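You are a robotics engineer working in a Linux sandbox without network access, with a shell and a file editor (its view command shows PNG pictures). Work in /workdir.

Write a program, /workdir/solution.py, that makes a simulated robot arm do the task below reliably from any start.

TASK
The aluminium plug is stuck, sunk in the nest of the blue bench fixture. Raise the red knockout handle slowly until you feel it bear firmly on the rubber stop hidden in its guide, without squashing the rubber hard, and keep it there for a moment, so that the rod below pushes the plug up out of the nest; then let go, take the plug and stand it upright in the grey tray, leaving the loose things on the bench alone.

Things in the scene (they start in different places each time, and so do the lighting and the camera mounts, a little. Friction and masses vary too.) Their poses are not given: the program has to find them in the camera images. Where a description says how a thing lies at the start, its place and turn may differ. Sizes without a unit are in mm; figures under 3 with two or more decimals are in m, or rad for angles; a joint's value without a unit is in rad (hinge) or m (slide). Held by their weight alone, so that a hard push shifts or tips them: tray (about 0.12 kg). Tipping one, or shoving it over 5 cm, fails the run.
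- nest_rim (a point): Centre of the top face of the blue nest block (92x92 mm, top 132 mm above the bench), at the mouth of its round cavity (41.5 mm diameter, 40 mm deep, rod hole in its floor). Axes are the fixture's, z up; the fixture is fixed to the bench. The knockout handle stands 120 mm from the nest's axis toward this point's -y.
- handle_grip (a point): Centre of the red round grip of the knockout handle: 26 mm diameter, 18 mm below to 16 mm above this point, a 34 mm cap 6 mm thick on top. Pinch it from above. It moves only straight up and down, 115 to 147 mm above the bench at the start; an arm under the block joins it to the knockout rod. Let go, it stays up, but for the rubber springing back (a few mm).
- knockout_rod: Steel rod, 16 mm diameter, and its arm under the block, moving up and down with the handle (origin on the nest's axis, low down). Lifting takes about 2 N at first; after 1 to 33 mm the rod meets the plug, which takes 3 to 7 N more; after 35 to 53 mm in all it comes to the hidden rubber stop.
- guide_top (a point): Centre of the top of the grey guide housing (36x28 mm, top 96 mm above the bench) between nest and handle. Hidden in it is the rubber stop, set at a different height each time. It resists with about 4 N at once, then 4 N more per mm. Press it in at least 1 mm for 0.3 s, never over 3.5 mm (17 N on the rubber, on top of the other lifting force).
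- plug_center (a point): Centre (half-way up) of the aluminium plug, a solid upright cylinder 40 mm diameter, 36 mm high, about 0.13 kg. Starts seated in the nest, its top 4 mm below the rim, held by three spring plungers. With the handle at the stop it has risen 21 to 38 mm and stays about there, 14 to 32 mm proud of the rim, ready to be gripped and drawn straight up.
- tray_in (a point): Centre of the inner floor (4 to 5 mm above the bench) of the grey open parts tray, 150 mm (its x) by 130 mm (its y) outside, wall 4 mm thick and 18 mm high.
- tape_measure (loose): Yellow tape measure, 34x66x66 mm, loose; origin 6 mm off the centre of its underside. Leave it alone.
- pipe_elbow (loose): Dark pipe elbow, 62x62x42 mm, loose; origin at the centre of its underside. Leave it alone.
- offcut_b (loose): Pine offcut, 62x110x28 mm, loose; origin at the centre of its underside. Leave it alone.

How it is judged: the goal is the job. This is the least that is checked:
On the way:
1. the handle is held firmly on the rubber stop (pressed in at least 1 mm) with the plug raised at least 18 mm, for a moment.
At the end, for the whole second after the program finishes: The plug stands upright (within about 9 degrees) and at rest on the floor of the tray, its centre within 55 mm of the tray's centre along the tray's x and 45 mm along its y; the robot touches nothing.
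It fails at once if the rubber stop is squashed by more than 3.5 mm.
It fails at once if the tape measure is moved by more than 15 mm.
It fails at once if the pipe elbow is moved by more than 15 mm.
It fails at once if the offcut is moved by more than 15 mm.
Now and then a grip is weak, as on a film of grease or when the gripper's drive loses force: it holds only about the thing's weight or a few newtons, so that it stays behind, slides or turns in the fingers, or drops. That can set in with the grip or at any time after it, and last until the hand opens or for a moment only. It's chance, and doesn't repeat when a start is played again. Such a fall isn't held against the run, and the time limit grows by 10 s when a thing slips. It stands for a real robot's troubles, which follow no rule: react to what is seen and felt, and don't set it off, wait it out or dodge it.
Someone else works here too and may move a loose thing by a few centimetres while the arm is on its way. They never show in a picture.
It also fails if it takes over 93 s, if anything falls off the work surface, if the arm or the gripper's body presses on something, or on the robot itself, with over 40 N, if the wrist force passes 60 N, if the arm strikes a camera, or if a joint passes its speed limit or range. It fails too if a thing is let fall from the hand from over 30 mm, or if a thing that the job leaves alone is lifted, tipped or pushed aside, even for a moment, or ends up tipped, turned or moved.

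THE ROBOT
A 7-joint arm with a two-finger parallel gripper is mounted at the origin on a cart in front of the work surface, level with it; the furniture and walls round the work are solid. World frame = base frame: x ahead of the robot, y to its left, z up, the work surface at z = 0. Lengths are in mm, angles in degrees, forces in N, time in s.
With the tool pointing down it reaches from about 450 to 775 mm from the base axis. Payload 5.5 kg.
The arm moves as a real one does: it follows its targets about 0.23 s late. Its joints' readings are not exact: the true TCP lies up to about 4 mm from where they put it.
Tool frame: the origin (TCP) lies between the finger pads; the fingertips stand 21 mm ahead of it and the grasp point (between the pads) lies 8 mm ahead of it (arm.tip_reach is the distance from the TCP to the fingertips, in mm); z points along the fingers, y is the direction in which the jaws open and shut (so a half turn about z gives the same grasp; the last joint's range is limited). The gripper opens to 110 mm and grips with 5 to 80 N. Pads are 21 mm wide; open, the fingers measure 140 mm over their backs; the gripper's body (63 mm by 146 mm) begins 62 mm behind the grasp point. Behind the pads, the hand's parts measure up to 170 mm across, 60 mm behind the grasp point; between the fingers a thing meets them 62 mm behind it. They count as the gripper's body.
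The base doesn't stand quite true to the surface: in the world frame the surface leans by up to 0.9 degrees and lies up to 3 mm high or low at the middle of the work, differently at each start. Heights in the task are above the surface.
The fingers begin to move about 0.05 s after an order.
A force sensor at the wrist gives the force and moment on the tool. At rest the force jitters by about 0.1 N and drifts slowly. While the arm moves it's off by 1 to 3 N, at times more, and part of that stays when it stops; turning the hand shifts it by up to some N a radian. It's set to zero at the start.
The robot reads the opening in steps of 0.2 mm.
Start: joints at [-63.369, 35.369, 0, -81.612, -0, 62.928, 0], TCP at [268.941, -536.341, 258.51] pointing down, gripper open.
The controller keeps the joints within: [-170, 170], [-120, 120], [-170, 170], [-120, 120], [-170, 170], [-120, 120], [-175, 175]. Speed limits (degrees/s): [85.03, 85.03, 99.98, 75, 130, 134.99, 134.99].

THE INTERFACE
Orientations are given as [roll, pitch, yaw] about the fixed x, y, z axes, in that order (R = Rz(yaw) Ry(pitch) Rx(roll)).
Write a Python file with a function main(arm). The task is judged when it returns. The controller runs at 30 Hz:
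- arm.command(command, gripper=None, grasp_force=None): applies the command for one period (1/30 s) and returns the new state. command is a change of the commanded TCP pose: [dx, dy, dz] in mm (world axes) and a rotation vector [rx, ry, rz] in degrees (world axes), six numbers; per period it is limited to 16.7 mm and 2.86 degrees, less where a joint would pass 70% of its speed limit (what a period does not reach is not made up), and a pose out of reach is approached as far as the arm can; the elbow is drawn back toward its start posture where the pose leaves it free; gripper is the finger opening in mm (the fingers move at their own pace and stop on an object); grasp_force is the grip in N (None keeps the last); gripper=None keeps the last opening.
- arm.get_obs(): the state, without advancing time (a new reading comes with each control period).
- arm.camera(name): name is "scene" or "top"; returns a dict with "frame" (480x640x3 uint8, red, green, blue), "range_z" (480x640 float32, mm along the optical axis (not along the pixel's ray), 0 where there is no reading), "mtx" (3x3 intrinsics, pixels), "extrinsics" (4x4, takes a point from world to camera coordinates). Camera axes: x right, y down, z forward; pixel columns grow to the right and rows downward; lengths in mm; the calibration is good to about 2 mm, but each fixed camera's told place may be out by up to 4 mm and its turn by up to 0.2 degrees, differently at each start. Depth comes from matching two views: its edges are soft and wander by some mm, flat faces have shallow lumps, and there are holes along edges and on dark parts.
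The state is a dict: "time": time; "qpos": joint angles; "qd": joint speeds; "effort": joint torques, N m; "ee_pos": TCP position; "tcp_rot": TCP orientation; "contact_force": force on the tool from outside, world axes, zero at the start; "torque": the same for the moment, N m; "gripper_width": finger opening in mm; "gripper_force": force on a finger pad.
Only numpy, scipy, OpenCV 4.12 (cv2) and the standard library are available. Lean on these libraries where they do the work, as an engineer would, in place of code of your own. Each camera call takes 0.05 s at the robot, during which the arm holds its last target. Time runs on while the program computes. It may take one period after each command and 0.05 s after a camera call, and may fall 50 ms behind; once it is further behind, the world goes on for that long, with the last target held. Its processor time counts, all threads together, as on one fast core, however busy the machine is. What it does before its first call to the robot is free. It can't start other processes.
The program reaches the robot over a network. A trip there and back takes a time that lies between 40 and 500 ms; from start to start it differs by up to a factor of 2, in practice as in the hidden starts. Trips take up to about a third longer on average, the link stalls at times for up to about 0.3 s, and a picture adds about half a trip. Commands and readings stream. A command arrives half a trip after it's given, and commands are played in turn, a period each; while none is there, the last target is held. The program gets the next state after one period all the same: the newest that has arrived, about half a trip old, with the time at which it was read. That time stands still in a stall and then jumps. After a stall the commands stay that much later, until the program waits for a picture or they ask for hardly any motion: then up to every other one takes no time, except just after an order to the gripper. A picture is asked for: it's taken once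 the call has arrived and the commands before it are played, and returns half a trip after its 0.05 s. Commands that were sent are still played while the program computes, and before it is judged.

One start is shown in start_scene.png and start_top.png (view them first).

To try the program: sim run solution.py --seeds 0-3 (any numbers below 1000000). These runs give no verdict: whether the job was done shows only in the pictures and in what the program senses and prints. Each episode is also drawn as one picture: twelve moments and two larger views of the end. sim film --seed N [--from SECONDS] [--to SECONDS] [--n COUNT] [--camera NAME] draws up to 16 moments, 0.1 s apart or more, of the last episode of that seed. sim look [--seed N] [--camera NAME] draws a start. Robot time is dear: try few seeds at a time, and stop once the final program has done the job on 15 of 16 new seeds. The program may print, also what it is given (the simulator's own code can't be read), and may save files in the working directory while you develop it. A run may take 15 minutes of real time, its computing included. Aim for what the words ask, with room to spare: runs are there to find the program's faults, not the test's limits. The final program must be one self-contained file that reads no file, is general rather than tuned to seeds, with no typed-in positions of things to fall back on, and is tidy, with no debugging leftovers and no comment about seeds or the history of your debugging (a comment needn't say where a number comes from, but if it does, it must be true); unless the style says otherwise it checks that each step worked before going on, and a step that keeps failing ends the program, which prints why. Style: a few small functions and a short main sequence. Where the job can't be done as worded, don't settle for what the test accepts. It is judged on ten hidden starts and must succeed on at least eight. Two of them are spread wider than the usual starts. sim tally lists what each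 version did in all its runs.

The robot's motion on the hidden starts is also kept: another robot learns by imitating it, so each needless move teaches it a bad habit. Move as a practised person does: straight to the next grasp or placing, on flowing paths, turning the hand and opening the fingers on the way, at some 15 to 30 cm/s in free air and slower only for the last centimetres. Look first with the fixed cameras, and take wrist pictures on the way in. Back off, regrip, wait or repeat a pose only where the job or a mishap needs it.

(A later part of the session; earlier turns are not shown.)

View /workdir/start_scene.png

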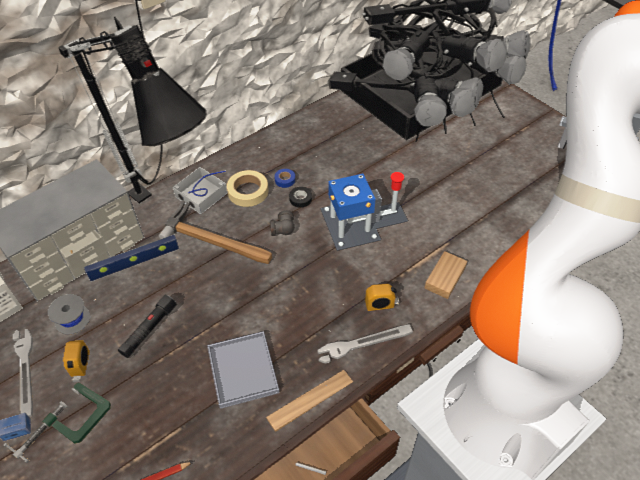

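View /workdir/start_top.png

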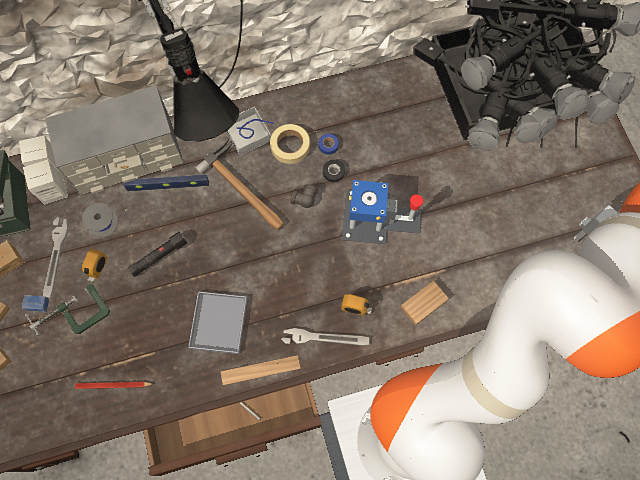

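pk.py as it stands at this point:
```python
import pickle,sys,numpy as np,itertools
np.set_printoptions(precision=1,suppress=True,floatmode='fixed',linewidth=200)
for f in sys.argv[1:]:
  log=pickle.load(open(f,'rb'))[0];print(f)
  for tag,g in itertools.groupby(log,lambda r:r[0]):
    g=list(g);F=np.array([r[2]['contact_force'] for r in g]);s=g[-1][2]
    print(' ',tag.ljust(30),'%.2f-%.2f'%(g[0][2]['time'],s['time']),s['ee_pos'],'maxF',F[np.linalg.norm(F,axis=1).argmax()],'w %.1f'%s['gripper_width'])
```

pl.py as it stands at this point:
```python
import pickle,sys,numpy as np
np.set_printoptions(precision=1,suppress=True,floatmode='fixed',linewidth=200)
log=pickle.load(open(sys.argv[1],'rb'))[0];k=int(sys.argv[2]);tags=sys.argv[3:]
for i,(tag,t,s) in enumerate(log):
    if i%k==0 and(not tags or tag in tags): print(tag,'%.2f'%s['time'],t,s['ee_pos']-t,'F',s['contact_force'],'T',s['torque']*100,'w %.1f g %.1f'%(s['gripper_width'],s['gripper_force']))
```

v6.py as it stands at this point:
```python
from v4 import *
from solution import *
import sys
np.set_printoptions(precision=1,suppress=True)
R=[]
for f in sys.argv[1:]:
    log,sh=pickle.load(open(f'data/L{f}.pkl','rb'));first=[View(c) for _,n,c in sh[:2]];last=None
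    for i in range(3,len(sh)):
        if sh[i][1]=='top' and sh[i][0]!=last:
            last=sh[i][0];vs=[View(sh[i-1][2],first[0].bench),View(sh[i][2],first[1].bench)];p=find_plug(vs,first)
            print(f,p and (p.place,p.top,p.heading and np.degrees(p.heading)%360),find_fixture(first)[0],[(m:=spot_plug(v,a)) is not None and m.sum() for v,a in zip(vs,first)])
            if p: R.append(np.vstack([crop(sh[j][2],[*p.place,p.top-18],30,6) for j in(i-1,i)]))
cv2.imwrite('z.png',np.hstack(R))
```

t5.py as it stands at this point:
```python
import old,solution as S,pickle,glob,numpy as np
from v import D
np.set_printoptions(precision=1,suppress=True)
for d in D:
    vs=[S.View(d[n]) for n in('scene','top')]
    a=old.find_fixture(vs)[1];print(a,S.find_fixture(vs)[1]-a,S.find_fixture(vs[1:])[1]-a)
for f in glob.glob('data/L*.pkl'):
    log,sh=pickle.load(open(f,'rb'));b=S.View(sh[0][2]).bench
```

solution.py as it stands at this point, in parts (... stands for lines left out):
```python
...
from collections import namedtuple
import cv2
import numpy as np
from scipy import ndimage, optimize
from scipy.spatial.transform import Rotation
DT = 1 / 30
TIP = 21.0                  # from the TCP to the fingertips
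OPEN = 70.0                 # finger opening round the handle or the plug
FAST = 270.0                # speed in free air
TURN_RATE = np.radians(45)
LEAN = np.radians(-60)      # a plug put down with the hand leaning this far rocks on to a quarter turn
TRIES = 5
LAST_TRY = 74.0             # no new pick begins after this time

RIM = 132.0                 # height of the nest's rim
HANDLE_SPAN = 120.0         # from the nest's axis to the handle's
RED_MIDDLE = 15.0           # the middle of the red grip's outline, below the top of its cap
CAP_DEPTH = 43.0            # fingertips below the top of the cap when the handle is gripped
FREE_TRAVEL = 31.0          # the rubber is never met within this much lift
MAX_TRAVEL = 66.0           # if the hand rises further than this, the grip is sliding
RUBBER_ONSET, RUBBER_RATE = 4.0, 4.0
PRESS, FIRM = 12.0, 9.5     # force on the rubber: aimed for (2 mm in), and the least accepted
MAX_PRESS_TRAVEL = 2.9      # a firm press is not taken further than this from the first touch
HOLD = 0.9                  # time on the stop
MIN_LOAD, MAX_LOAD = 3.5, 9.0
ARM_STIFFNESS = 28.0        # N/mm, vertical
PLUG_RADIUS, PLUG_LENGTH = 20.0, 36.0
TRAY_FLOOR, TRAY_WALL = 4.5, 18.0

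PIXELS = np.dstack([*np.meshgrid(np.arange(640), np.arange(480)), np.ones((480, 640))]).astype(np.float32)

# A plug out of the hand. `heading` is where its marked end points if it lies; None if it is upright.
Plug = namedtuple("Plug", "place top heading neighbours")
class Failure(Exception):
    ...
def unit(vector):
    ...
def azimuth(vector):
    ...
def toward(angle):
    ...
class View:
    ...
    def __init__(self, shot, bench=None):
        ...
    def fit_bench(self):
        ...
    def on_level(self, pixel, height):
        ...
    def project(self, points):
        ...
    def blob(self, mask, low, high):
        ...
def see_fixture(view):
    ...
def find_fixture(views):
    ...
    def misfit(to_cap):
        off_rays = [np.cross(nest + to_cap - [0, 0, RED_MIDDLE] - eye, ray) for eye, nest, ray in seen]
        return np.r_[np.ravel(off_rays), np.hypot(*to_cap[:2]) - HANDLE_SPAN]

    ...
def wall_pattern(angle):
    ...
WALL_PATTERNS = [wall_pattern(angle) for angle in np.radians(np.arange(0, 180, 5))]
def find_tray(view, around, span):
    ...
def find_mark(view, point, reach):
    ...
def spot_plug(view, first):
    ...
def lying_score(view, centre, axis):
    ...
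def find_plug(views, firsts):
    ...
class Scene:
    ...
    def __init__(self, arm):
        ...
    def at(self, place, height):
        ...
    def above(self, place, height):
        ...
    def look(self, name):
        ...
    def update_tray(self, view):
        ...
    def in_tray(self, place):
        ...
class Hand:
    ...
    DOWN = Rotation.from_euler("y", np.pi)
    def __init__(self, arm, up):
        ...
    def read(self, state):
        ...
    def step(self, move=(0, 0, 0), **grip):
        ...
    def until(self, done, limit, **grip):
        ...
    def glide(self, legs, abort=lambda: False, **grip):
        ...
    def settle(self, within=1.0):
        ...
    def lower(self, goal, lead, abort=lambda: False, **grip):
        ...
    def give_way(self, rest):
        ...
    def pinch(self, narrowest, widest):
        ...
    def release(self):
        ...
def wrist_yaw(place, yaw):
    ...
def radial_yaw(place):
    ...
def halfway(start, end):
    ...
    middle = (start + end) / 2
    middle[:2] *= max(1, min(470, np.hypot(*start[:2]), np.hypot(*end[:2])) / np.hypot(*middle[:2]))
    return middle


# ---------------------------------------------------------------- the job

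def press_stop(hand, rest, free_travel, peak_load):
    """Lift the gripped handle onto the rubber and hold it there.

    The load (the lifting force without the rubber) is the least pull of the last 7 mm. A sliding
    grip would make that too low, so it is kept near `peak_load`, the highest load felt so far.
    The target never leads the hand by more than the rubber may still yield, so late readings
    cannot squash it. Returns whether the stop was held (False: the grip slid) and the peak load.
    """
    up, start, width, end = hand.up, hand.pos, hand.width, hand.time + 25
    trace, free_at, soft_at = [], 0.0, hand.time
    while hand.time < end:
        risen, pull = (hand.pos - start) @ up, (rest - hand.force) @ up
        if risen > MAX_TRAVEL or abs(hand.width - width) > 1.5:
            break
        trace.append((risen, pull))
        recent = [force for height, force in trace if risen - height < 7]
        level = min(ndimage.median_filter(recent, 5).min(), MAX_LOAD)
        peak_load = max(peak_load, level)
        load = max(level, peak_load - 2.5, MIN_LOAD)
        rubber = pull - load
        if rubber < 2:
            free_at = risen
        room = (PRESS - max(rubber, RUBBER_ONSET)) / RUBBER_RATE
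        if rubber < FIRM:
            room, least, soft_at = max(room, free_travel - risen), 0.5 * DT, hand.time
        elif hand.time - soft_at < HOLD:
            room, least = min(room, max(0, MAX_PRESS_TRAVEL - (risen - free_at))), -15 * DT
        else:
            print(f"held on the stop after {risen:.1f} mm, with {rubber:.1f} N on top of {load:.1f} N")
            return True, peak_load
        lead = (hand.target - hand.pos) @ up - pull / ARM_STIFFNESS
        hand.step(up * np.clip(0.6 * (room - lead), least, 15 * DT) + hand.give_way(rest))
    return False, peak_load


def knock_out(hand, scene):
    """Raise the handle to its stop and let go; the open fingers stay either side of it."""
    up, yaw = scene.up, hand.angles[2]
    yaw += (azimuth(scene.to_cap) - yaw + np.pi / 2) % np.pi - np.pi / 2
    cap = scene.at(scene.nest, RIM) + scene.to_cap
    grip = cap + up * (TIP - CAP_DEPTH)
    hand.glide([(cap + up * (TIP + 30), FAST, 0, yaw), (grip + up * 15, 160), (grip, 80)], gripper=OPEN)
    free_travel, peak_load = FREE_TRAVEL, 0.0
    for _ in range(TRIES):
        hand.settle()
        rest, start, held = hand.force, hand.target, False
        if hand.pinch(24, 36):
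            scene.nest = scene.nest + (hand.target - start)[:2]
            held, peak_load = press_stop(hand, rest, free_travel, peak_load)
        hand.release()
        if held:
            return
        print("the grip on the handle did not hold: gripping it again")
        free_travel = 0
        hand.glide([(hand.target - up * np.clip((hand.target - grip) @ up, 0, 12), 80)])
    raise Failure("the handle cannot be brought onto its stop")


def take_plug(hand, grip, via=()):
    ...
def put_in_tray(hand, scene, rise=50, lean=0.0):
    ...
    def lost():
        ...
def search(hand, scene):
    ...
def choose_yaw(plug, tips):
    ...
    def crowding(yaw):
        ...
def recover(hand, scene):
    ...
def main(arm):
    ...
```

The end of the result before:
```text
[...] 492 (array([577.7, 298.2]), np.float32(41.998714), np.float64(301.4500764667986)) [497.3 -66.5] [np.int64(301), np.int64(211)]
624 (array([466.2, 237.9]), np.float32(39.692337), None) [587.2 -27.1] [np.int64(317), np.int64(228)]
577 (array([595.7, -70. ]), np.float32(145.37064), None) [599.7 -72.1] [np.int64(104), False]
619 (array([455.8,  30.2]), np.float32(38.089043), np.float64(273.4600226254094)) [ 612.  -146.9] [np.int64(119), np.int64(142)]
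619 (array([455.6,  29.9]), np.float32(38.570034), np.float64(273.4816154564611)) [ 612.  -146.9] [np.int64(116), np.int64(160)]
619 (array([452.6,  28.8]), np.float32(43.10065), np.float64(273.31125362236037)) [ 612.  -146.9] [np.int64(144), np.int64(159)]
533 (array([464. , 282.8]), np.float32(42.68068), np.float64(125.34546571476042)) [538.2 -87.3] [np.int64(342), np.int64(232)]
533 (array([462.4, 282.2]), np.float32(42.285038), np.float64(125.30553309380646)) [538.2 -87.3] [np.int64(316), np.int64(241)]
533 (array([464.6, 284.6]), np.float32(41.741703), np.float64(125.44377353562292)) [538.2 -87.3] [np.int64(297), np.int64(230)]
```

```bash
cd /workdir; python3 - <<'E'
s=open('solution.py').read()
def rep(a,b):
    global s
    assert s.count(a)==1,a
    s=s.replace(a,b)
rep("RED_MIDDLE = 15.0           # the middle of the red grip's outline, below the top of its cap\n","")
rep('''        off_rays = [np.cross(nest + to_cap - [0, 0, RED_MIDDLE] - eye, ray) for eye, nest, ray in seen]
''','''        # The more obliquely the grip is seen, the further below the cap lies the middle of its outline.
        off_rays = [np.cross(nest + to_cap - [0, 0, 7 + 13.5 * np.hypot(*ray[:2])] - eye, ray)
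                    for eye, nest, ray in seen]
''')
open('solution.py','w').write(s)
E
python3 t5.py
cat > t_slip.py <<'E'
_m=meddle
def meddle(s,tag,g):
    if tag.startswith('until:release'): s.done=True
    if tag.startswith('press_stop') and not hasattr(s,'done'): return dict(grasp_force=5)
    return _m(s,tag,g)
E
(cat solution.py wrap.py t_drop.py t_slip.py; echo K=5) > dev.py; sim run dev.py --seeds 8
for p in "9 36" "10 44"; do set -- $p; (cat solution.py wrap.py t_drop.py; echo K=$2) > dev.py; sim run dev.py --seeds $1; done
```

```text
[   7.3 -119.9   25.7] [0.  0.2 3.1] [0.5 0.1 2.2]
[ -45.7 -111.    30.7] [-0.5  0.3  4.1] [ 1.9 -0.7 -2.2]
[ -39.2 -113.    19.2] [ 0.7 -0.4  1.9] [ 2.2 -1.2 -2.6]
[  21.3 -118.2   10.9] [-0.   0.1  2.7] [0.1 0.1 2.7]
[  -5.8 -120.    19.5] [ 0.3 -0.1  1.7] [-0.2  0.2  3.8]
[  37.  -114.1   20. ] [-0.5 -0.2  2.9] [-0.2 -0.2  2.2]
[ -10.1 -119.1   19.1] [-0.4  0.   2.6] [ 0.7 -0.5 -1.4]
[ -25.8 -117.2   19.1] [ 0.1 -0.   2.4] [-0.2  0.   2.8]
seed 8: ran (35.02 s)
  peaks (forces smoothed over 0.04 s; joint_speed as a share of its limit): {'wrist_N': 23.69, 'joint_speed': 0.38}; upsets: ['tray was moved 16 mm at 30.1 s']
  printed:
    the grip on the handle did not hold: gripping it again
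    held on the stop after 4.3 mm, with 10.6 N on top of 6.4 N
    the plug has slipped out of the fingers
    the plug is upright at [ 556. -177.]
    the plug has slipped out of the fingers
    the plug is upright at [ 556. -176.]
    the tray has been moved by [ 9. 15.]
    done: the plug stands upright in the tray
    /workdir/data/L538.pkl
seed 8 drawn, picture: /workdir/pics/film_20_8.png
1 run
seed 9: ran (55.82 s, 0.15 s of it while the program computed)
  peaks (forces smoothed over 0.04 s; joint_speed as a share of its limit): {'wrist_N': 17.6, 'joint_speed': 0.49}; upsets: ['tray was moved 22 mm at 13.7 s']
  printed:
    held on the stop after 46.2 mm, with 12.0 N on top of 3.5 N
    the plug has slipped out of the fingers
    the tray has been moved by [-27.   0.]
    the plug is not upright at [401. 263.]
    the plug is not upright at [459. 247.]
    done: the plug stands upright in the tray
    /workdir/data/L518.pkl
seed 9 drawn, picture: /workdir/pics/film_21_9.png
1 run
seed 10: ran (27.56 s, 0.05 s of it while the program computed)
  peaks (forces smoothed over 0.04 s; joint_speed as a share of its limit): {'wrist_N': 20.78, 'joint_speed': 0.43}
  printed:
    held on the stop after 45.3 mm, with 10.6 N on top of 4.6 N
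    the plug has slipped out of the fingers
    the plug is upright at [523.  77.]
    done: the plug stands upright in the tray
    /workdir/data/L499.pkl
seed 10 drawn, picture: /workdir/pics/film_22_10.png
1 run
```

```bash
cd /workdir; sed -i 's/0, 0, 7 + 13.5/0, 0, 4.5 + 13.5/' solution.py; python3 pk.py data/L538.pkl; python3 pl.py data/L538.pkl 4 press_stop:knock_out pinch:knock_out | tail -42;python3 pl.py data/L538.pkl 2 glide:put_in_tray pinch:take_plug | head -48; python3 v6.py 538 518 499
```

View /workdir/z.png

```text
data/L538.pkl
  glide:knock_out                0.28-2.31 [ 537.2 -298.5  157.9] maxF [1.6 2.4 1.7] w 70.1
  until:settle                   2.34-2.74 [ 537.6 -297.9  136.5] maxF [ 0.2  1.4 -0.8] w 70.1
  pinch:knock_out                2.77-3.17 [ 537.7 -297.9  135.7] maxF [1.3 0.3 0.6] w 27.3
  press_stop:knock_out           3.21-12.61 [ 537.3 -297.4  187.7] maxF [  2.9   2.4 -23.9] w 28.9
  until:release                  12.64-12.84 [ 537.7 -297.8  188.1] maxF [  3.0   2.5 -23.8] w 61.0
  glide:knock_out                12.88-13.18 [ 537.7 -297.8  185.4] maxF [-0.3  1.0 -0.0] w 70.1
  until:settle                   13.21-13.54 [ 537.6 -297.8  176.7] maxF [-0.3  1.3  0.3] w 70.1
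  pinch:knock_out                13.57-13.97 [ 537.7 -297.9  175.9] maxF [1.4 0.9 0.6] w 27.3
  press_stop:knock_out           14.01-15.91 [ 537.7 -297.2  180.2] maxF [  3.2   6.2 -17.1] w 27.3
  until:release                  15.94-16.14 [ 537.8 -297.8  180.8] maxF [  3.0   6.1 -16.9] w 60.1
  glide:take_plug                16.18-17.04 [ 550.6 -212.0  168.7] maxF [-0.3  1.5  0.8] w 70.1
  until:settle                   17.07-17.31 [ 554.4 -184.5  164.8] maxF [0.1 2.5 0.5] w 70.1
  lower:take_plug                17.34-18.27 [ 554.9 -179.2  159.7] maxF [-0.3  1.5  0.1] w 70.1
  pinch:take_plug                18.31-18.68 [ 555.0 -179.2  159.1] maxF [-0.4  0.8  1.3] w 39.1
  glide:put_in_tray              18.71-19.24 [ 555.0 -179.0  176.6] maxF [-0.4  0.8 -3.0] w 27.1
  put_in_tray:main               19.27-19.27 [ 555.0 -178.7  180.0] maxF [-0.1  0.4 -0.6] w 14.8
  glide:search                   19.31-19.84 [ 554.1 -169.7  244.8] maxF [-0.6  2.6  0.9] w 69.9
  until:settle                   19.88-20.11 [ 554.9 -177.4  265.5] maxF [-0.4  1.4  1.3] w 70.1
  glide:take_plug                20.68-21.45 [ 555.3 -179.3  198.7] maxF [-0.9  1.6  1.1] w 70.1
  until:settle                   21.48-21.75 [ 554.9 -179.2  167.2] maxF [-1.0  1.1 -1.9] w 70.1
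  lower:take_plug                21.78-22.85 [ 554.9 -179.2  158.3] maxF [-0.7  1.2  0.0] w 70.1
  pinch:take_plug                22.88-23.25 [ 554.9 -179.2  157.6] maxF [-1.1  1.1  1.4] w 39.1
  glide:put_in_tray              23.28-23.82 [ 555.0 -179.0  175.1] maxF [-0.5  1.0 -1.3] w 20.8
  put_in_tray:recover            23.85-23.85 [ 555.0 -178.7  178.5] maxF [-0.7  0.0 -1.1] w 10.2
  glide:search                   23.88-24.32 [ 553.9 -168.0  232.8] maxF [-0.8  1.9 -0.9] w 69.7
  until:settle                   24.35-24.65 [ 554.9 -177.9  265.9] maxF [-1.0  1.7  0.8] w 70.1
  glide:take_plug                25.48-26.25 [ 555.3 -179.3  198.7] maxF [-1.2  0.5 -1.3] w 70.1
  until:settle                   26.28-26.55 [ 555.0 -179.2  167.2] maxF [-0.2  1.3 -1.3] w 70.1
  lower:take_plug                26.58-27.68 [ 554.9 -179.2  158.1] maxF [-0.9  1.4  0.2] w 70.1
  pinch:take_plug                27.72-28.08 [ 554.9 -179.2  157.6] maxF [-0.9  1.4  1.2] w 39.1
  glide:put_in_tray              28.12-31.22 [494.2 270.0  81.3] maxF [-0.1  1.3 -4.2] w 39.1
  lower:put_in_tray              31.25-32.42 [500.3 280.2  46.8] maxF [-2.8 -1.7 19.4] w 39.7
  until:release                  32.45-32.62 [500.2 280.1  45.2] maxF [-3.1 -1.8 19.3] w 60.5
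  glide:put_in_tray              32.65-33.35 [500.7 280.3 122.5] maxF [ 0.1 -0.6 -1.7] w 70.1
  until:settle                   33.38-33.55 [500.5 280.2 152.9] maxF [-0.0  0.2  2.2] w 70.1
press_stop:knock_out 9.47 [ 537.9 -297.8  187.9] [-0.2  0.3 -1.5] F [  1.8   3.2 -16.8] T [ 34.5 -45.3  -1.3] w 28.4 g 7.2
press_stop:knock_out 9.61 [ 537.8 -297.8  187.7] [-0.2  0.4 -0.9] F [  2.2   2.8 -19.4] T [ 31.0 -49.3  -2.6] w 28.4 g 7.9
press_stop:knock_out 9.74 [ 537.8 -297.8  187.7] [-0.3  0.5 -0.6] F [  2.4   2.9 -20.7] T [ 30.2 -52.3  -2.4] w 28.4 g 8.3
press_stop:knock_out 9.88 [ 537.8 -297.8  187.6] [-0.2  0.4 -0.7] F [  2.6   2.6 -18.7] T [ 26.6 -53.5  -1.7] w 28.4 g 8.1
press_stop:knock_out 10.01 [ 537.8 -297.8  187.8] [-0.3  0.4 -0.9] F [  2.6   2.7 -18.5] T [ 27.6 -53.6  -0.3] w 28.4 g 8.0
press_stop:knock_out 10.14 [ 537.8 -297.8  187.7] [-0.3  0.4 -0.7] F [  2.8   2.7 -20.4] T [ 29.7 -54.1  -2.7] w 28.4 g 8.3
press_stop:knock_out 10.28 [ 537.8 -297.8  187.8] [-0.2  0.4 -0.7] F [  2.5   2.7 -20.6] T [ 28.3 -53.2  -0.4] w 28.4 g 8.3
press_stop:knock_out 10.41 [ 537.8 -297.8  187.7] [-0.2  0.4 -0.7] F [  2.7   2.5 -19.4] T [ 27.1 -55.5  -2.0] w 28.4 g 8.2
press_stop:knock_out 10.54 [ 537.8 -297.8  187.7] [-0.3  0.4 -0.7] F [  2.6   2.7 -18.8] T [ 25.5 -54.6  -2.0] w 28.4 g 8.2
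press_stop:knock_out 10.68 [ 537.8 -297.8  188.2] [-0.3  0.4 -1.2] F [  2.3   2.3 -18.2] T [ 27.2 -52.7  -1.5] w 28.4 g 8.1
press_stop:knock_out 10.81 [ 537.8 -297.8  188.0] [-0.3  0.4 -0.9] F [  2.3   2.8 -20.0] T [ 31.6 -51.7  -1.6] w 28.4 g 8.3
press_stop:knock_out 10.94 [ 537.8 -297.8  187.9] [-0.3  0.5 -0.6] F [  2.3   2.7 -21.5] T [ 32.4 -49.3  -0.8] w 28.6 g 8.6
press_stop:knock_out 11.07 [ 537.7 -297.8  187.9] [-0.2  0.4 -0.7] F [  2.3   2.3 -19.1] T [ 26.6 -50.8  -1.2] w 28.6 g 8.3
press_stop:knock_out 11.21 [ 537.7 -297.8  187.8] [-0.2  0.4 -0.7] F [  2.6   2.4 -18.8] T [ 26.4 -51.3  -0.7] w 28.6 g 8.2
press_stop:knock_out 11.34 [ 537.7 -297.8  188.4] [-0.3  0.4 -1.2] F [  2.6   2.4 -18.2] T [ 25.5 -50.5  -1.2] w 28.6 g 8.2
press_stop:knock_out 11.47 [ 537.7 -297.8  188.1] [-0.3  0.4 -0.9] F [  2.5   2.6 -20.3] T [ 30.6 -51.2  -0.6] w 28.6 g 8.4
press_stop:knock_out 11.61 [ 537.7 -297.8  187.7] [-0.3  0.5 -0.3] F [  2.6   2.3 -21.2] T [ 29.0 -47.7  -1.3] w 28.6 g 8.7
press_stop:knock_out 11.74 [ 537.7 -297.8  188.0] [-0.2  0.4 -0.7] F [  2.5   2.2 -18.6] T [ 25.5 -46.9  -0.9] w 28.6 g 8.3
press_stop:knock_out 11.88 [ 537.7 -297.8  188.7] [-0.2  0.4 -1.4] F [  2.5   2.4 -17.9] T [ 26.7 -45.7  -1.4] w 28.6 g 8.2
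press_stop:knock_out 12.01 [ 537.7 -297.8  188.1] [-0.3  0.4 -0.7] F [  2.7   2.4 -22.0] T [ 31.3 -52.3  -0.4] w 28.6 g 8.7
press_stop:knock_out 12.14 [ 537.7 -297.8  187.7] [-0.3  0.5 -0.2] F [  2.9   2.2 -23.1] T [ 29.0 -54.0  -0.3] w 28.6 g 9.0
press_stop:knock_out 12.28 [ 537.7 -297.8  188.0] [-0.3  0.4 -0.7] F [  2.3   2.0 -17.5] T [ 24.0 -43.1  -0.5] w 28.6 g 8.2
press_stop:knock_out 12.41 [ 537.7 -297.8  189.0] [-0.2  0.4 -1.7] F [  2.1   2.1 -16.8] T [ 25.7 -42.4  -0.6] w 28.6 g 8.1
press_stop:knock_out 12.54 [ 537.7 -297.8  188.1] [-0.3  0.5 -0.6] F [  2.9   2.6 -23.3] T [ 28.9 -55.5  -1.4] w 28.6 g 9.0
pinch:knock_out 13.61 [ 537.6 -297.8  175.9] [-0.0  0.0  0.4] F [-0.3  0.8  0.1] T [ 1.0 -1.2 -1.4] w 70.1 g 0.0
pinch:knock_out 13.74 [ 537.6 -297.8  175.9] [-0.0  0.0  0.1] F [-0.5  0.7  0.1] T [ 0.1 -0.7 -0.8] w 47.1 g 0.0
pinch:knock_out 13.88 [ 537.7 -297.8  175.9] [ 0.1 -0.0  0.1] F [1.0 0.6 0.5] T [ -6.1 -25.4  -3.4] w 28.0 g 10.0
press_stop:knock_out 14.01 [ 537.7 -297.8  176.4] [-0.0 -0.0 -0.4] F [0.9 0.5 0.5] T [ -6.4 -23.0  -3.1] w 27.3 g 40.0
press_stop:knock_out 14.14 [ 537.8 -297.8  177.8] [-0.0  0.0 -1.9] F [ 0.8  0.9 -0.5] T [  1.5 -19.9  -3.2] w 27.3 g 40.0
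press_stop:knock_out 14.28 [ 537.8 -297.8  178.3] [-0.0  0.2 -1.8] F [ 1.5  2.6 -4.7] T [ 23.3 -33.8  -4.3] w 27.3 g 40.0
press_stop:knock_out 14.41 [ 537.8 -297.8  179.2] [-0.1  0.2 -1.9] F [ 1.9  3.5 -7.8] T [ 42.2 -40.3  -5.6] w 27.3 g 40.0
press_stop:knock_out 14.54 [ 537.8 -297.8  180.0] [-0.1  0.3 -2.0] F [ 2.0  4.1 -9.7] T [ 50.7 -47.3  -5.9] w 27.3 g 40.0
press_stop:knock_out 14.68 [ 537.8 -297.8  180.5] [-0.1  0.4 -1.9] F [  2.4   4.6 -12.0] T [ 61.6 -53.5  -6.8] w 27.3 g 40.0
press_stop:knock_out 14.81 [ 537.8 -297.8  180.7] [-0.1  0.5 -1.4] F [  2.8   5.5 -14.2] T [ 72.1 -60.4  -7.7] w 27.3 g 40.0
press_stop:knock_out 14.94 [ 537.8 -297.8  180.9] [-0.1  0.6 -1.2] F [  2.8   5.7 -15.5] T [ 77.3 -64.7  -9.3] w 27.3 g 40.0
press_stop:knock_out 15.07 [ 537.8 -297.8  180.9] [-0.1  0.6 -0.9] F [  3.0   5.9 -16.6] T [ 81.8 -67.9  -7.9] w 27.3 g 40.0
press_stop:knock_out 15.21 [ 537.8 -297.8  180.9] [-0.1  0.6 -0.7] F [  3.1   6.1 -16.9] T [ 82.1 -69.8  -8.5] w 27.3 g 40.0
press_stop:knock_out 15.34 [ 537.8 -297.8  180.9] [-0.1  0.7 -0.7] F [  3.2   6.2 -16.8] T [ 84.6 -71.2  -9.3] w 27.3 g 40.0
press_stop:knock_out 15.47 [ 537.8 -297.8  180.9] [-0.1  0.6 -0.7] F [  3.1   6.0 -16.8] T [ 83.3 -70.5  -8.4] w 27.3 g 40.0
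press_stop:knock_out 15.61 [ 537.8 -297.8  180.9] [-0.1  0.6 -0.7] F [  2.9   6.1 -17.0] T [ 83.6 -71.1  -8.8] w 27.3 g 40.0
press_stop:knock_out 15.74 [ 537.8 -297.8  180.9] [-0.1  0.6 -0.7] F [  3.1   6.1 -16.9] T [ 84.2 -69.8  -8.9] w 27.3 g 40.0
press_stop:knock_out 15.88 [ 537.8 -297.8  180.9] [-0.1  0.7 -0.7] F [  3.1   6.1 -17.0] T [ 83.7 -70.3  -8.4] w 27.3 g 40.0
pinch:take_plug 18.34 [ 554.9 -179.2  159.1] [-0.0  0.0  0.4] F [-0.5  0.9 -0.1] T [ 0.8 -1.2 -1.5] w 70.1 g 0.0
pinch:take_plug 18.41 [ 554.9 -179.2  159.1] [-0.0 -0.0  0.2] F [-0.3  0.9 -0.2] T [ 0.7 -2.5 -1.0] w 67.1 g 0.0
pinch:take_plug 18.48 [ 554.9 -179.2  159.1] [0.0 0.0 0.1] F [-0.3  0.8 -0.1] T [ 0.4 -2.0 -1.1] w 47.1 g 0.0
pinch:take_plug 18.54 [ 554.9 -179.2  159.1] [0.0 0.0 0.1] F [-0.2  0.8  0.8] T [-2.0 -2.5 -1.6] w 39.7 g 10.0
pinch:take_plug 18.61 [ 554.9 -179.2  159.1] [0.0 0.0 0.1] F [-0.4  0.8  1.3] T [ 0.2  0.1 -1.7] w 39.7 g 10.0
pinch:take_plug 18.68 [ 554.9 -179.2  159.1] [0.0 0.0 0.1] F [-0.5  0.7  0.8] T [-1.6  0.6 -1.3] w 39.1 g 40.0
glide:put_in_tray 18.74 [ 554.9 -179.2  160.5] [-0.0  0.0 -1.4] F [-0.7  1.0  0.8] T [-1.3  1.5 -2.3] w 39.1 g 40.0
glide:put_in_tray 18.81 [ 554.9 -179.2  162.8] [-0.0 -0.0 -3.7] F [-0.4  0.6  0.6] T [-1.0  0.3 -1.6] w 39.1 g 40.0
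glide:put_in_tray 18.88 [ 555.0 -179.2  166.7] [-0.1  0.0 -7.4] F [-0.4  0.9 -2.5] T [ 0.3 -2.4 -2.3] w 39.1 g 40.0
glide:put_in_tray 18.94 [ 555.0 -179.2  172.2] [ -0.1   0.0 -12.3] F [-0.6  1.0 -2.9] T [-0.3 -1.5 -1.1] w 39.1 g 40.0
glide:put_in_tray 19.01 [ 555.0 -179.2  179.5] [ -0.1   0.0 -18.0] F [-0.5  1.0 -0.2] T [-0.2 -1.3 -1.4] w 46.0 g 0.0
glide:put_in_tray 19.07 [ 555.0 -178.8  188.1] [ -0.1  -0.4 -24.0] F [-0.8  0.7 -0.2] T [ 0.7 -1.5 -1.1] w 49.0 g 0.0
glide:put_in_tray 19.14 [ 554.7 -176.4  196.5] [  0.2  -2.7 -28.4] F [-0.9  0.5 -0.5] T [ 0.7 -2.1 -1.5] w 49.7 g 0.0
glide:put_in_tray 19.21 [ 553.8 -170.1  202.2] [  1.2  -9.1 -28.8] F [-1.0  0.9 -0.8] T [-1.1 -2.4 -1.7] w 38.4 g 0.0
pinch:take_plug 22.88 [ 554.9 -179.2  157.6] [ 0.0 -0.0  0.6] F [-0.6  1.0  0.1] T [-0.2 -0.1 -2.2] w 70.1 g 0.0
pinch:take_plug 22.95 [ 554.9 -179.2  157.6] [-0.0 -0.0  0.3] F [-0.5  0.9  0.1] T [ 0.9 -0.7 -1.5] w 70.1 g 0.0
pinch:take_plug 23.02 [ 554.9 -179.2  157.6] [0.0 0.0 0.2] F [-0.6  0.9  0.2] T [ 0.2  0.4 -2.5] w 58.4 g 0.0
pinch:take_plug 23.08 [ 554.9 -179.2  157.6] [-0.0  0.0  0.1] F [-1.0  1.1  0.8] T [ 1.5  2.9 -2.2] w 39.7 g 10.0
pinch:take_plug 23.15 [ 554.9 -179.2  157.6] [-0.0  0.0  0.1] F [-1.0  1.0  1.2] T [ 0.4  4.5 -1.8] w 39.7 g 10.0
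pinch:take_plug 23.22 [ 554.9 -179.2  157.6] [0.0 0.0 0.1] F [-1.1  1.2  1.2] T [-0.6  7.4 -2.7] w 39.3 g 40.2
glide:put_in_tray 23.28 [ 554.9 -179.2  158.3] [ 0.0  0.0 -0.7] F [-0.5  0.9  0.1] T [-0.4 -0.4 -2.5] w 39.5 g 16.8
glide:put_in_tray 23.35 [ 554.9 -179.2  160.0] [-0.0  0.0 -2.4] F [-0.7  1.1  0.3] T [ 0.2  0.3 -1.6] w 39.7 g 4.8
glide:put_in_tray 23.42 [ 555.0 -179.2  163.1] [-0.1 -0.0 -5.4] F [-0.7  1.0 -0.2] T [ 1.0 -1.4 -1.8] w 39.7 g 4.4
glide:put_in_tray 23.48 [ 555.0 -179.2  167.7] [-0.1  0.0 -9.7] F [-0.3  0.8 -0.5] T [-1.2 -3.5 -1.8] w 39.7 g 4.3
glide:put_in_tray 23.55 [ 555.0 -179.2  174.1] [ -0.1   0.0 -15.0] F [-0.2  0.6 -0.6] T [-0.4 -4.2 -1.6] w 39.7 g 4.3
glide:put_in_tray 23.62 [ 555.0 -179.1  182.2] [ -0.1  -0.1 -21.1] F [-0.4  1.1 -1.0] T [-1.5 -7.1 -1.9] w 39.7 g 4.3
glide:put_in_tray 23.68 [ 554.9 -178.0  191.0] [ -0.0  -1.2 -26.6] F [-0.5  1.1 -1.0] T [-0.4 -5.8 -1.8] w 39.7 g 4.3
glide:put_in_tray 23.75 [ 554.4 -173.8  198.3] [  0.6  -5.3 -29.2] F [ 0.4  0.7 -1.4] T [-1.3 -6.6 -2.2] w 39.3 g 4.3
glide:put_in_tray 23.82 [ 553.1 -165.0  202.2] [  1.9 -14.0 -27.1] F [ 0.6  0.3 -0.8] T [-1.4 -3.3 -2.5] w 20.8 g 0.0
pinch:take_plug 27.75 [ 554.9 -179.2  157.6] [-0.0  0.0  0.3] F [-0.6  1.2  0.1] T [ 0.3 -2.0 -1.4] w 70.1 g 0.0
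pinch:take_plug 27.82 [ 554.9 -179.2  157.6] [0.0 0.0 0.2] F [-0.3  1.0  0.0] T [-0.4 -1.2 -1.2] w 67.1 g 0.0
pinch:take_plug 27.88 [ 554.9 -179.2  157.6] [0.0 0.0 0.1] F [-0.5  0.9  0.2] T [ 0.5 -1.1 -1.9] w 47.1 g 0.0
pinch:take_plug 27.95 [ 554.9 -179.2  157.6] [-0.0  0.0  0.1] F [-0.7  0.9  0.7] T [ 1.9 -0.6 -2.9] w 39.7 g 10.0
pinch:take_plug 28.02 [ 554.9 -179.2  157.6] [ 0.0 -0.0  0.0] F [-0.6  1.1  1.2] T [ 2.8  0.2 -1.9] w 39.7 g 10.0
pinch:take_plug 28.08 [ 554.9 -179.2  157.6] [0.0 0.0 0.0] F [-0.7  1.1  1.0] T [ 1.7  6.8 -3.0] w 39.1 g 40.0
glide:put_in_tray 28.15 [ 554.9 -179.2  159.0] [-0.0 -0.0 -1.4] F [-0.9  1.2  1.2] T [ 2.5  5.4 -2.6] w 39.1 g 40.0
glide:put_in_tray 28.22 [ 554.9 -179.2  161.3] [-0.0  0.0 -3.7] F [-1.0  1.0  0.9] T [ 0.4  4.0 -2.0] w 39.1 g 40.0
glide:put_in_tray 28.28 [ 555.0 -179.2  165.2] [-0.1 -0.0 -7.4] F [-0.6  0.9 -2.6] T [-0.8 -4.0 -1.9] w 39.1 g 40.0
glide:put_in_tray 28.35 [ 555.0 -179.2  170.7] [ -0.1   0.0 -12.3] F [-0.4  1.0 -2.9] T [ 0.9 -2.8 -2.0] w 39.1 g 40.0
glide:put_in_tray 28.42 [ 555.0 -179.2  178.0] [ -0.2   0.0 -18.1] F [-0.4  1.2 -3.3] T [ 0.4 -3.3 -2.3] w 39.1 g 40.0
glide:put_in_tray 28.48 [ 555.0 -178.8  186.6] [ -0.2  -0.3 -24.1] F [-0.3  1.2 -3.4] T [ 2.5 -4.2 -1.8] w 39.1 g 40.0
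glide:put_in_tray 28.55 [ 554.7 -176.4  195.0] [  0.1  -2.7 -28.5] F [-0.3  1.0 -3.6] T [ 2.0 -2.5 -1.9] w 39.1 g 40.0
glide:put_in_tray 28.62 [ 553.8 -170.0  200.7] [  1.1  -9.1 -28.9] F [ 0.2  0.6 -2.2] T [-0.4 -1.3 -1.6] w 39.1 g 40.0
glide:put_in_tray 28.68 [ 552.2 -158.8  202.8] [  2.8 -19.9 -24.4] F [-0.6  0.2 -1.8] T [-4.3 -2.1 -2.6] w 39.1 g 40.0
glide:put_in_tray 28.75 [ 550.0 -143.5  201.9] [  4.8 -33.6 -16.4] F [-0.6 -1.5 -1.0] T [-9.1 -4.1 -2.1] w 39.1 g 40.0
glide:put_in_tray 28.82 [ 547.5 -126.2  199.5] [  6.8 -47.0  -7.8] F [-0.8 -0.8 -0.2] T [-12.3  -3.1  -1.7] w 39.1 g 40.0
glide:put_in_tray 28.88 [ 545.0 -108.6  196.8] [  8.4 -57.4  -0.7] F [ 0.7 -1.4 -0.4] T [-13.4  -4.0  -2.2] w 39.1 g 40.0
glide:put_in_tray 28.95 [542.4 -91.0 194.1] [  9.6 -64.5   4.2] F [0.2 0.5 0.2] T [-1.9 -2.5 -1.4] w 39.1 g 40.0
538 (array([ 555.9, -176.5]), np.float32(152.5721), None) [ 554.7 -179.2] [np.int64(126), False]
538 (array([ 550.5, -176.9]), np.float32(154.50925), None) [ 554.7 -179.2] [np.int64(127), np.int64(42)]
518 (array([403., 264.]), np.float32(41.66307), np.float64(290.9905538090092)) [491.4  45.3] [np.int64(500), np.int64(331)]
518 (array([456.8, 246. ]), np.float32(38.947365), np.float64(122.22718709230972)) [491.4  45.3] [np.int64(322), np.int64(184)]
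499 (array([522.8,  76.5]), np.float32(34.360306), None) [ 530.9 -160.8] [np.int64(258), np.int64(215)]
```

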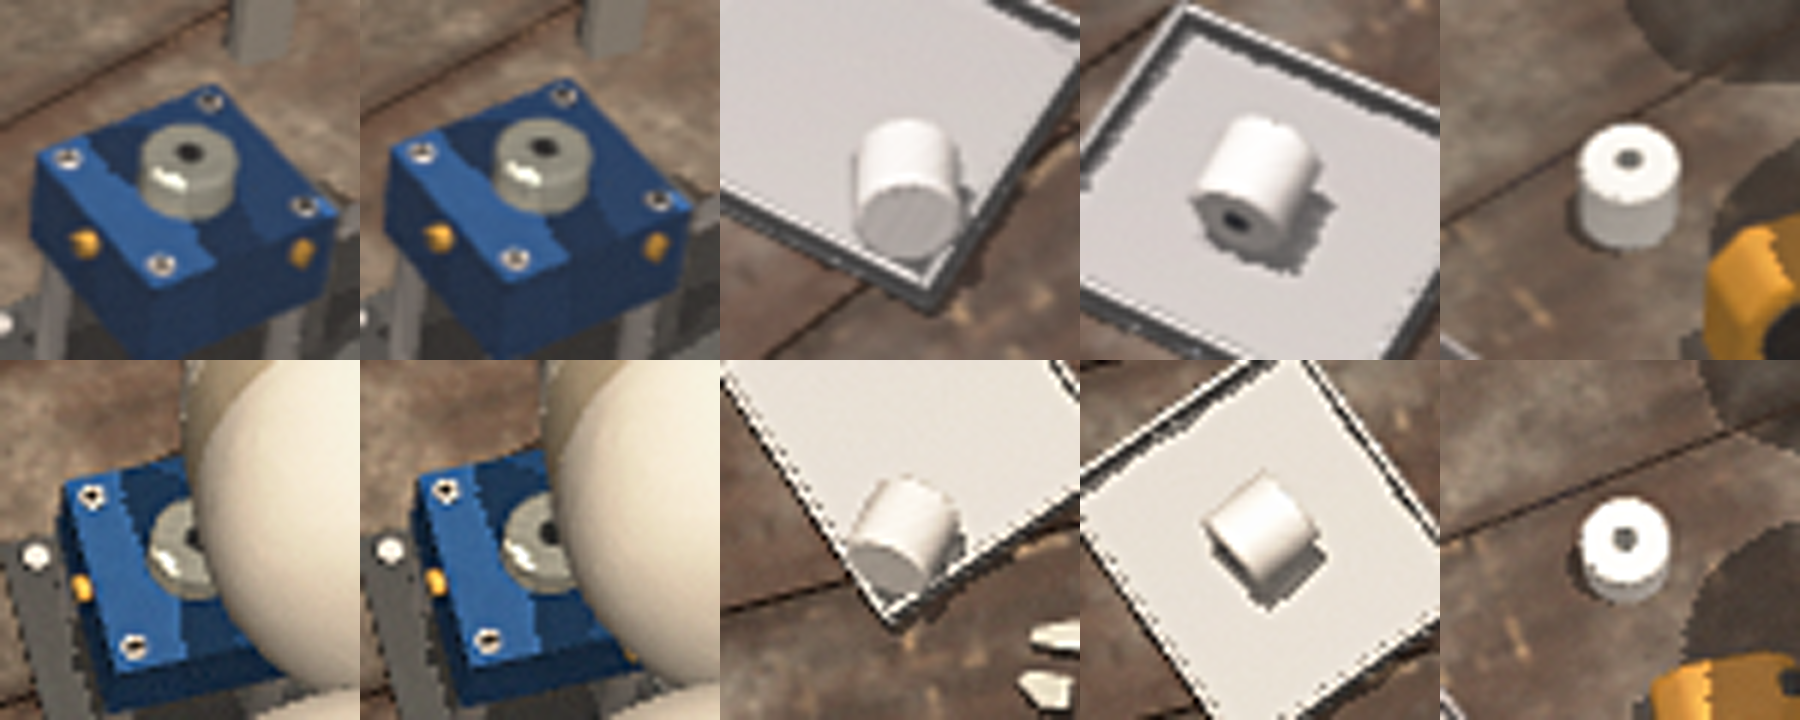

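```bash
cd /workdir; cat > fc.py <<'E'
import pickle,glob,numpy as np,cv2,sys
im=np.full((1200,1800,3),255,'u1')
for k,f in enumerate(sorted(glob.glob('data/L*.pkl'))[:16]):
    log=pickle.load(open(f,'rb'))[0];i=[j for j,r in enumerate(log) if r[0].startswith('pinch')][0];z0=log[i-1][2]['contact_force'][2]
    L=[s for t,_,s in log if t.startswith('press')];z=np.array([s['ee_pos'][2] for s in L]);p=z0-np.array([s['contact_force'][2] for s in L])
    ox,oy=k%4*450,k//4*300+285;x=z-z.max()+14
    for g in range(0,25,5): cv2.line(im,(ox,oy-g*11),(ox+430,oy-g*11),(220,)*3)
    for g in range(15): cv2.line(im,(ox+g*30,oy),(ox+g*30,oy-260),(220,)*3)
    m=x>0;cv2.polylines(im,[np.int32(np.c_[ox+x[m]*30,oy-p[m]*11])],False,(0,0,200),2);cv2.putText(im,f[5:]+' %.1f'%(z.max()-z[0]),(ox+10,oy-240),0,.7,(0,0,0))
cv2.imwrite('z.png',im)
E
python3 fc.py
```

View /workdir/z.png

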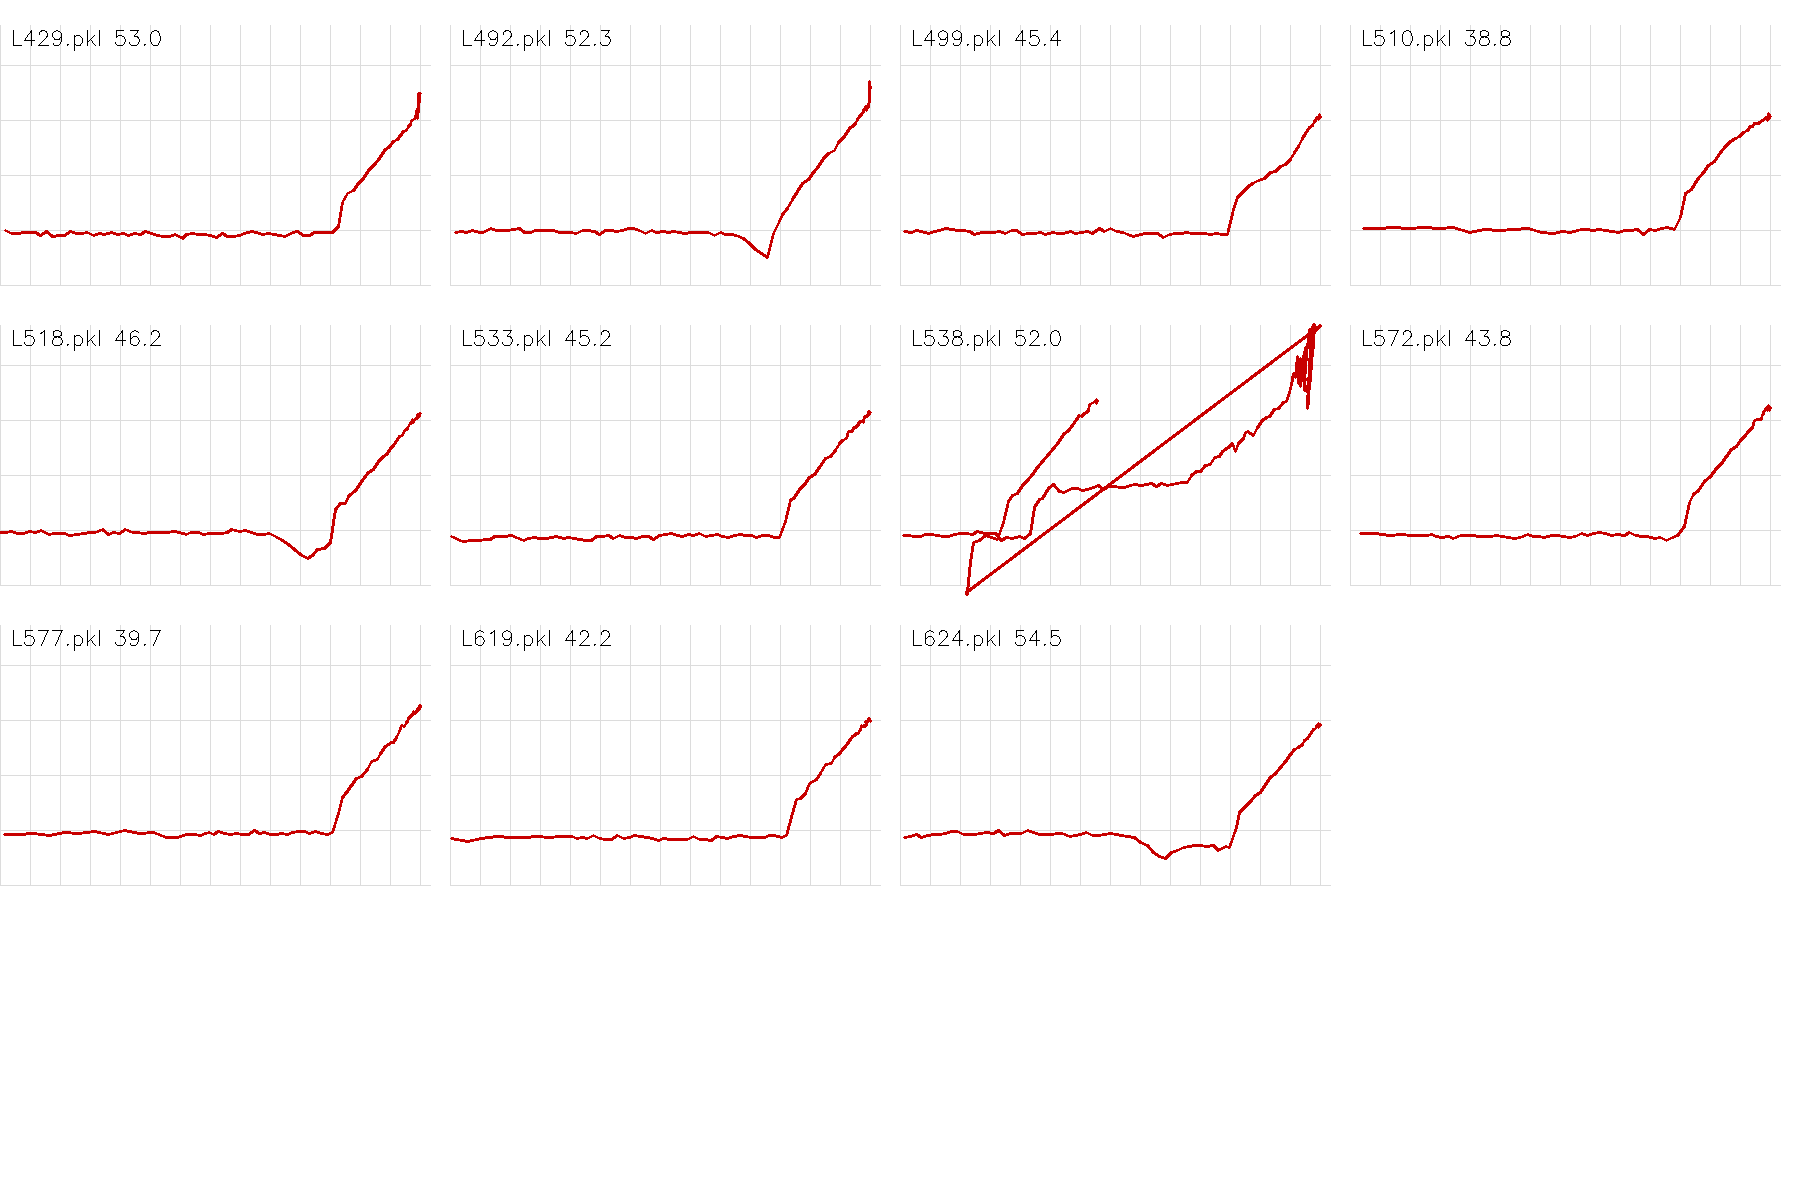

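```bash
cd /workdir; python3 - <<'E'
s=open('solution.py').read()
def rep(a,b):
    global s
    assert s.count(a)==1,a
    s=s.replace(a,b)
rep('''PRESS, FIRM = 12.0, 9.5     # force on the rubber: aimed for (2 mm in), and the least accepted
MAX_PRESS_TRAVEL = 2.9 ''','''PRESS, FIRM = 11.5, 9.2     # force on the rubber: aimed for (about 2 mm in), and the least accepted
MAX_PRESS_TRAVEL = 2.6 ''')
rep("MIN_LOAD, MAX_LOAD = 3.5, 9.0\n","MIN_LOAD, MAX_LOAD = 3.5, 9.0   # lifting force without the rubber\n")
rep('''        if risen > MAX_TRAVEL or abs(hand.width - width) > 1.5:
            break
''','''        tightest = min(tightest, hand.width)
        if risen > MAX_TRAVEL or not 24 < hand.width < tightest + 0.6:
            break
''')
rep("up, start, width, end = hand.up","up, start, tightest, end = hand.up")
rep('''        recent = [force for height, force in trace if risen - height < 7]
        level = min(ndimage.median_filter(recent, 5).min(), MAX_LOAD)
        peak_load = max(peak_load, level)
        load = max(level, peak_load - 2.5, MIN_LOAD)
''','''        level = ndimage.median_filter([force for height, force in trace if risen - height < 7], 5).min()
        if risen < PLUG_MET + 8:
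            peak_load = np.clip(level, peak_load, MAX_LOAD)
        load = np.clip(level, max(peak_load - 2.5, MIN_LOAD), peak_load)
''')
rep("FREE_TRAVEL, 0.0","FREE_TRAVEL, MIN_LOAD")
rep("MAX_TRAVEL = 66","PLUG_MET = 33.0             # the rod has met the plug within this much\nMAX_TRAVEL = 66")
rep('''    The load (the lifting force without the rubber) is the least pull of the last 7 mm. A sliding
    grip would make that too low, so it is kept near `peak_load`, the highest load felt so far.
''','''    The load (the lifting force without the rubber) is the least pull of the last 7 mm. A sliding
    grip would falsify that, so it is kept near `peak_load`, the load felt on meeting the plug.
''')
rep("@ up, 0, 12), 80)","@ up, 0, 7), 80)")
open('solution.py','w').write(s)
E
cat > t_slip.py <<'E'
def meddle(s,tag,g):
    if tag.startswith('until:release'): s.done=True
    if tag.startswith('press_stop') and not hasattr(s,'done'):
        s.n+=1
        if s.n>95: return dict(grasp_force=5)
    return g
E
cat solution.py wrap.py t_slip.py > dev.py; sim run dev.py --seeds 11; cat solution.py wrap.py > dev.py; sim run dev.py --seeds 12-14
```

```text
seed 11: ran (46.79 s, 0.07 s of it while the program computed)
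  peaks (forces smoothed over 0.04 s; joint_speed as a share of its limit): {'wrist_N': 20.02, 'joint_speed': 0.35}
  printed:
    the grip on the handle did not hold: gripping it again
    the grip on the handle did not hold: gripping it again
    held on the stop after 5.0 mm, with 9.6 N on top of 3.5 N
    done: the plug stands upright in the tray
    /workdir/data/L570.pkl
seed 11 drawn, picture: /workdir/pics/film_23_11.png
1 run
seed 12: ran (20.77 s, 0.05 s of it while the program computed)
  peaks (forces smoothed over 0.04 s; joint_speed as a share of its limit): {'wrist_N': 20.41, 'joint_speed': 0.33}
  printed:
    held on the stop after 40.9 mm, with 9.4 N on top of 4.5 N
    done: the plug stands upright in the tray
    /workdir/data/L507.pkl
seed 13: ran (19.57 s, 0.05 s of it while the program computed)
  peaks (forces smoothed over 0.04 s; joint_speed as a share of its limit): {'wrist_N': 18.2, 'joint_speed': 0.36}; upsets: ['tray was moved 32 mm at 14.0 s']
  printed:
    held on the stop after 45.4 mm, with 9.7 N on top of 4.6 N
    the tray has been moved by [-18. -27.]
    done: the plug stands upright in the tray
    /workdir/data/L571.pkl
seed 14: ran (18.29 s, 0.05 s of it while the program computed)
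  peaks (forces smoothed over 0.04 s; joint_speed as a share of its limit): {'wrist_N': 17.97, 'joint_speed': 0.33}
  printed:
    held on the stop after 40.1 mm, with 9.9 N on top of 4.0 N
    done: the plug stands upright in the tray
    /workdir/data/L570.pkl
seed 12 drawn, picture: /workdir/pics/film_26_12.png
seed 13 drawn, picture: /workdir/pics/film_26_13.png
seed 14 drawn, picture: /workdir/pics/film_26_14.png
3 run
```

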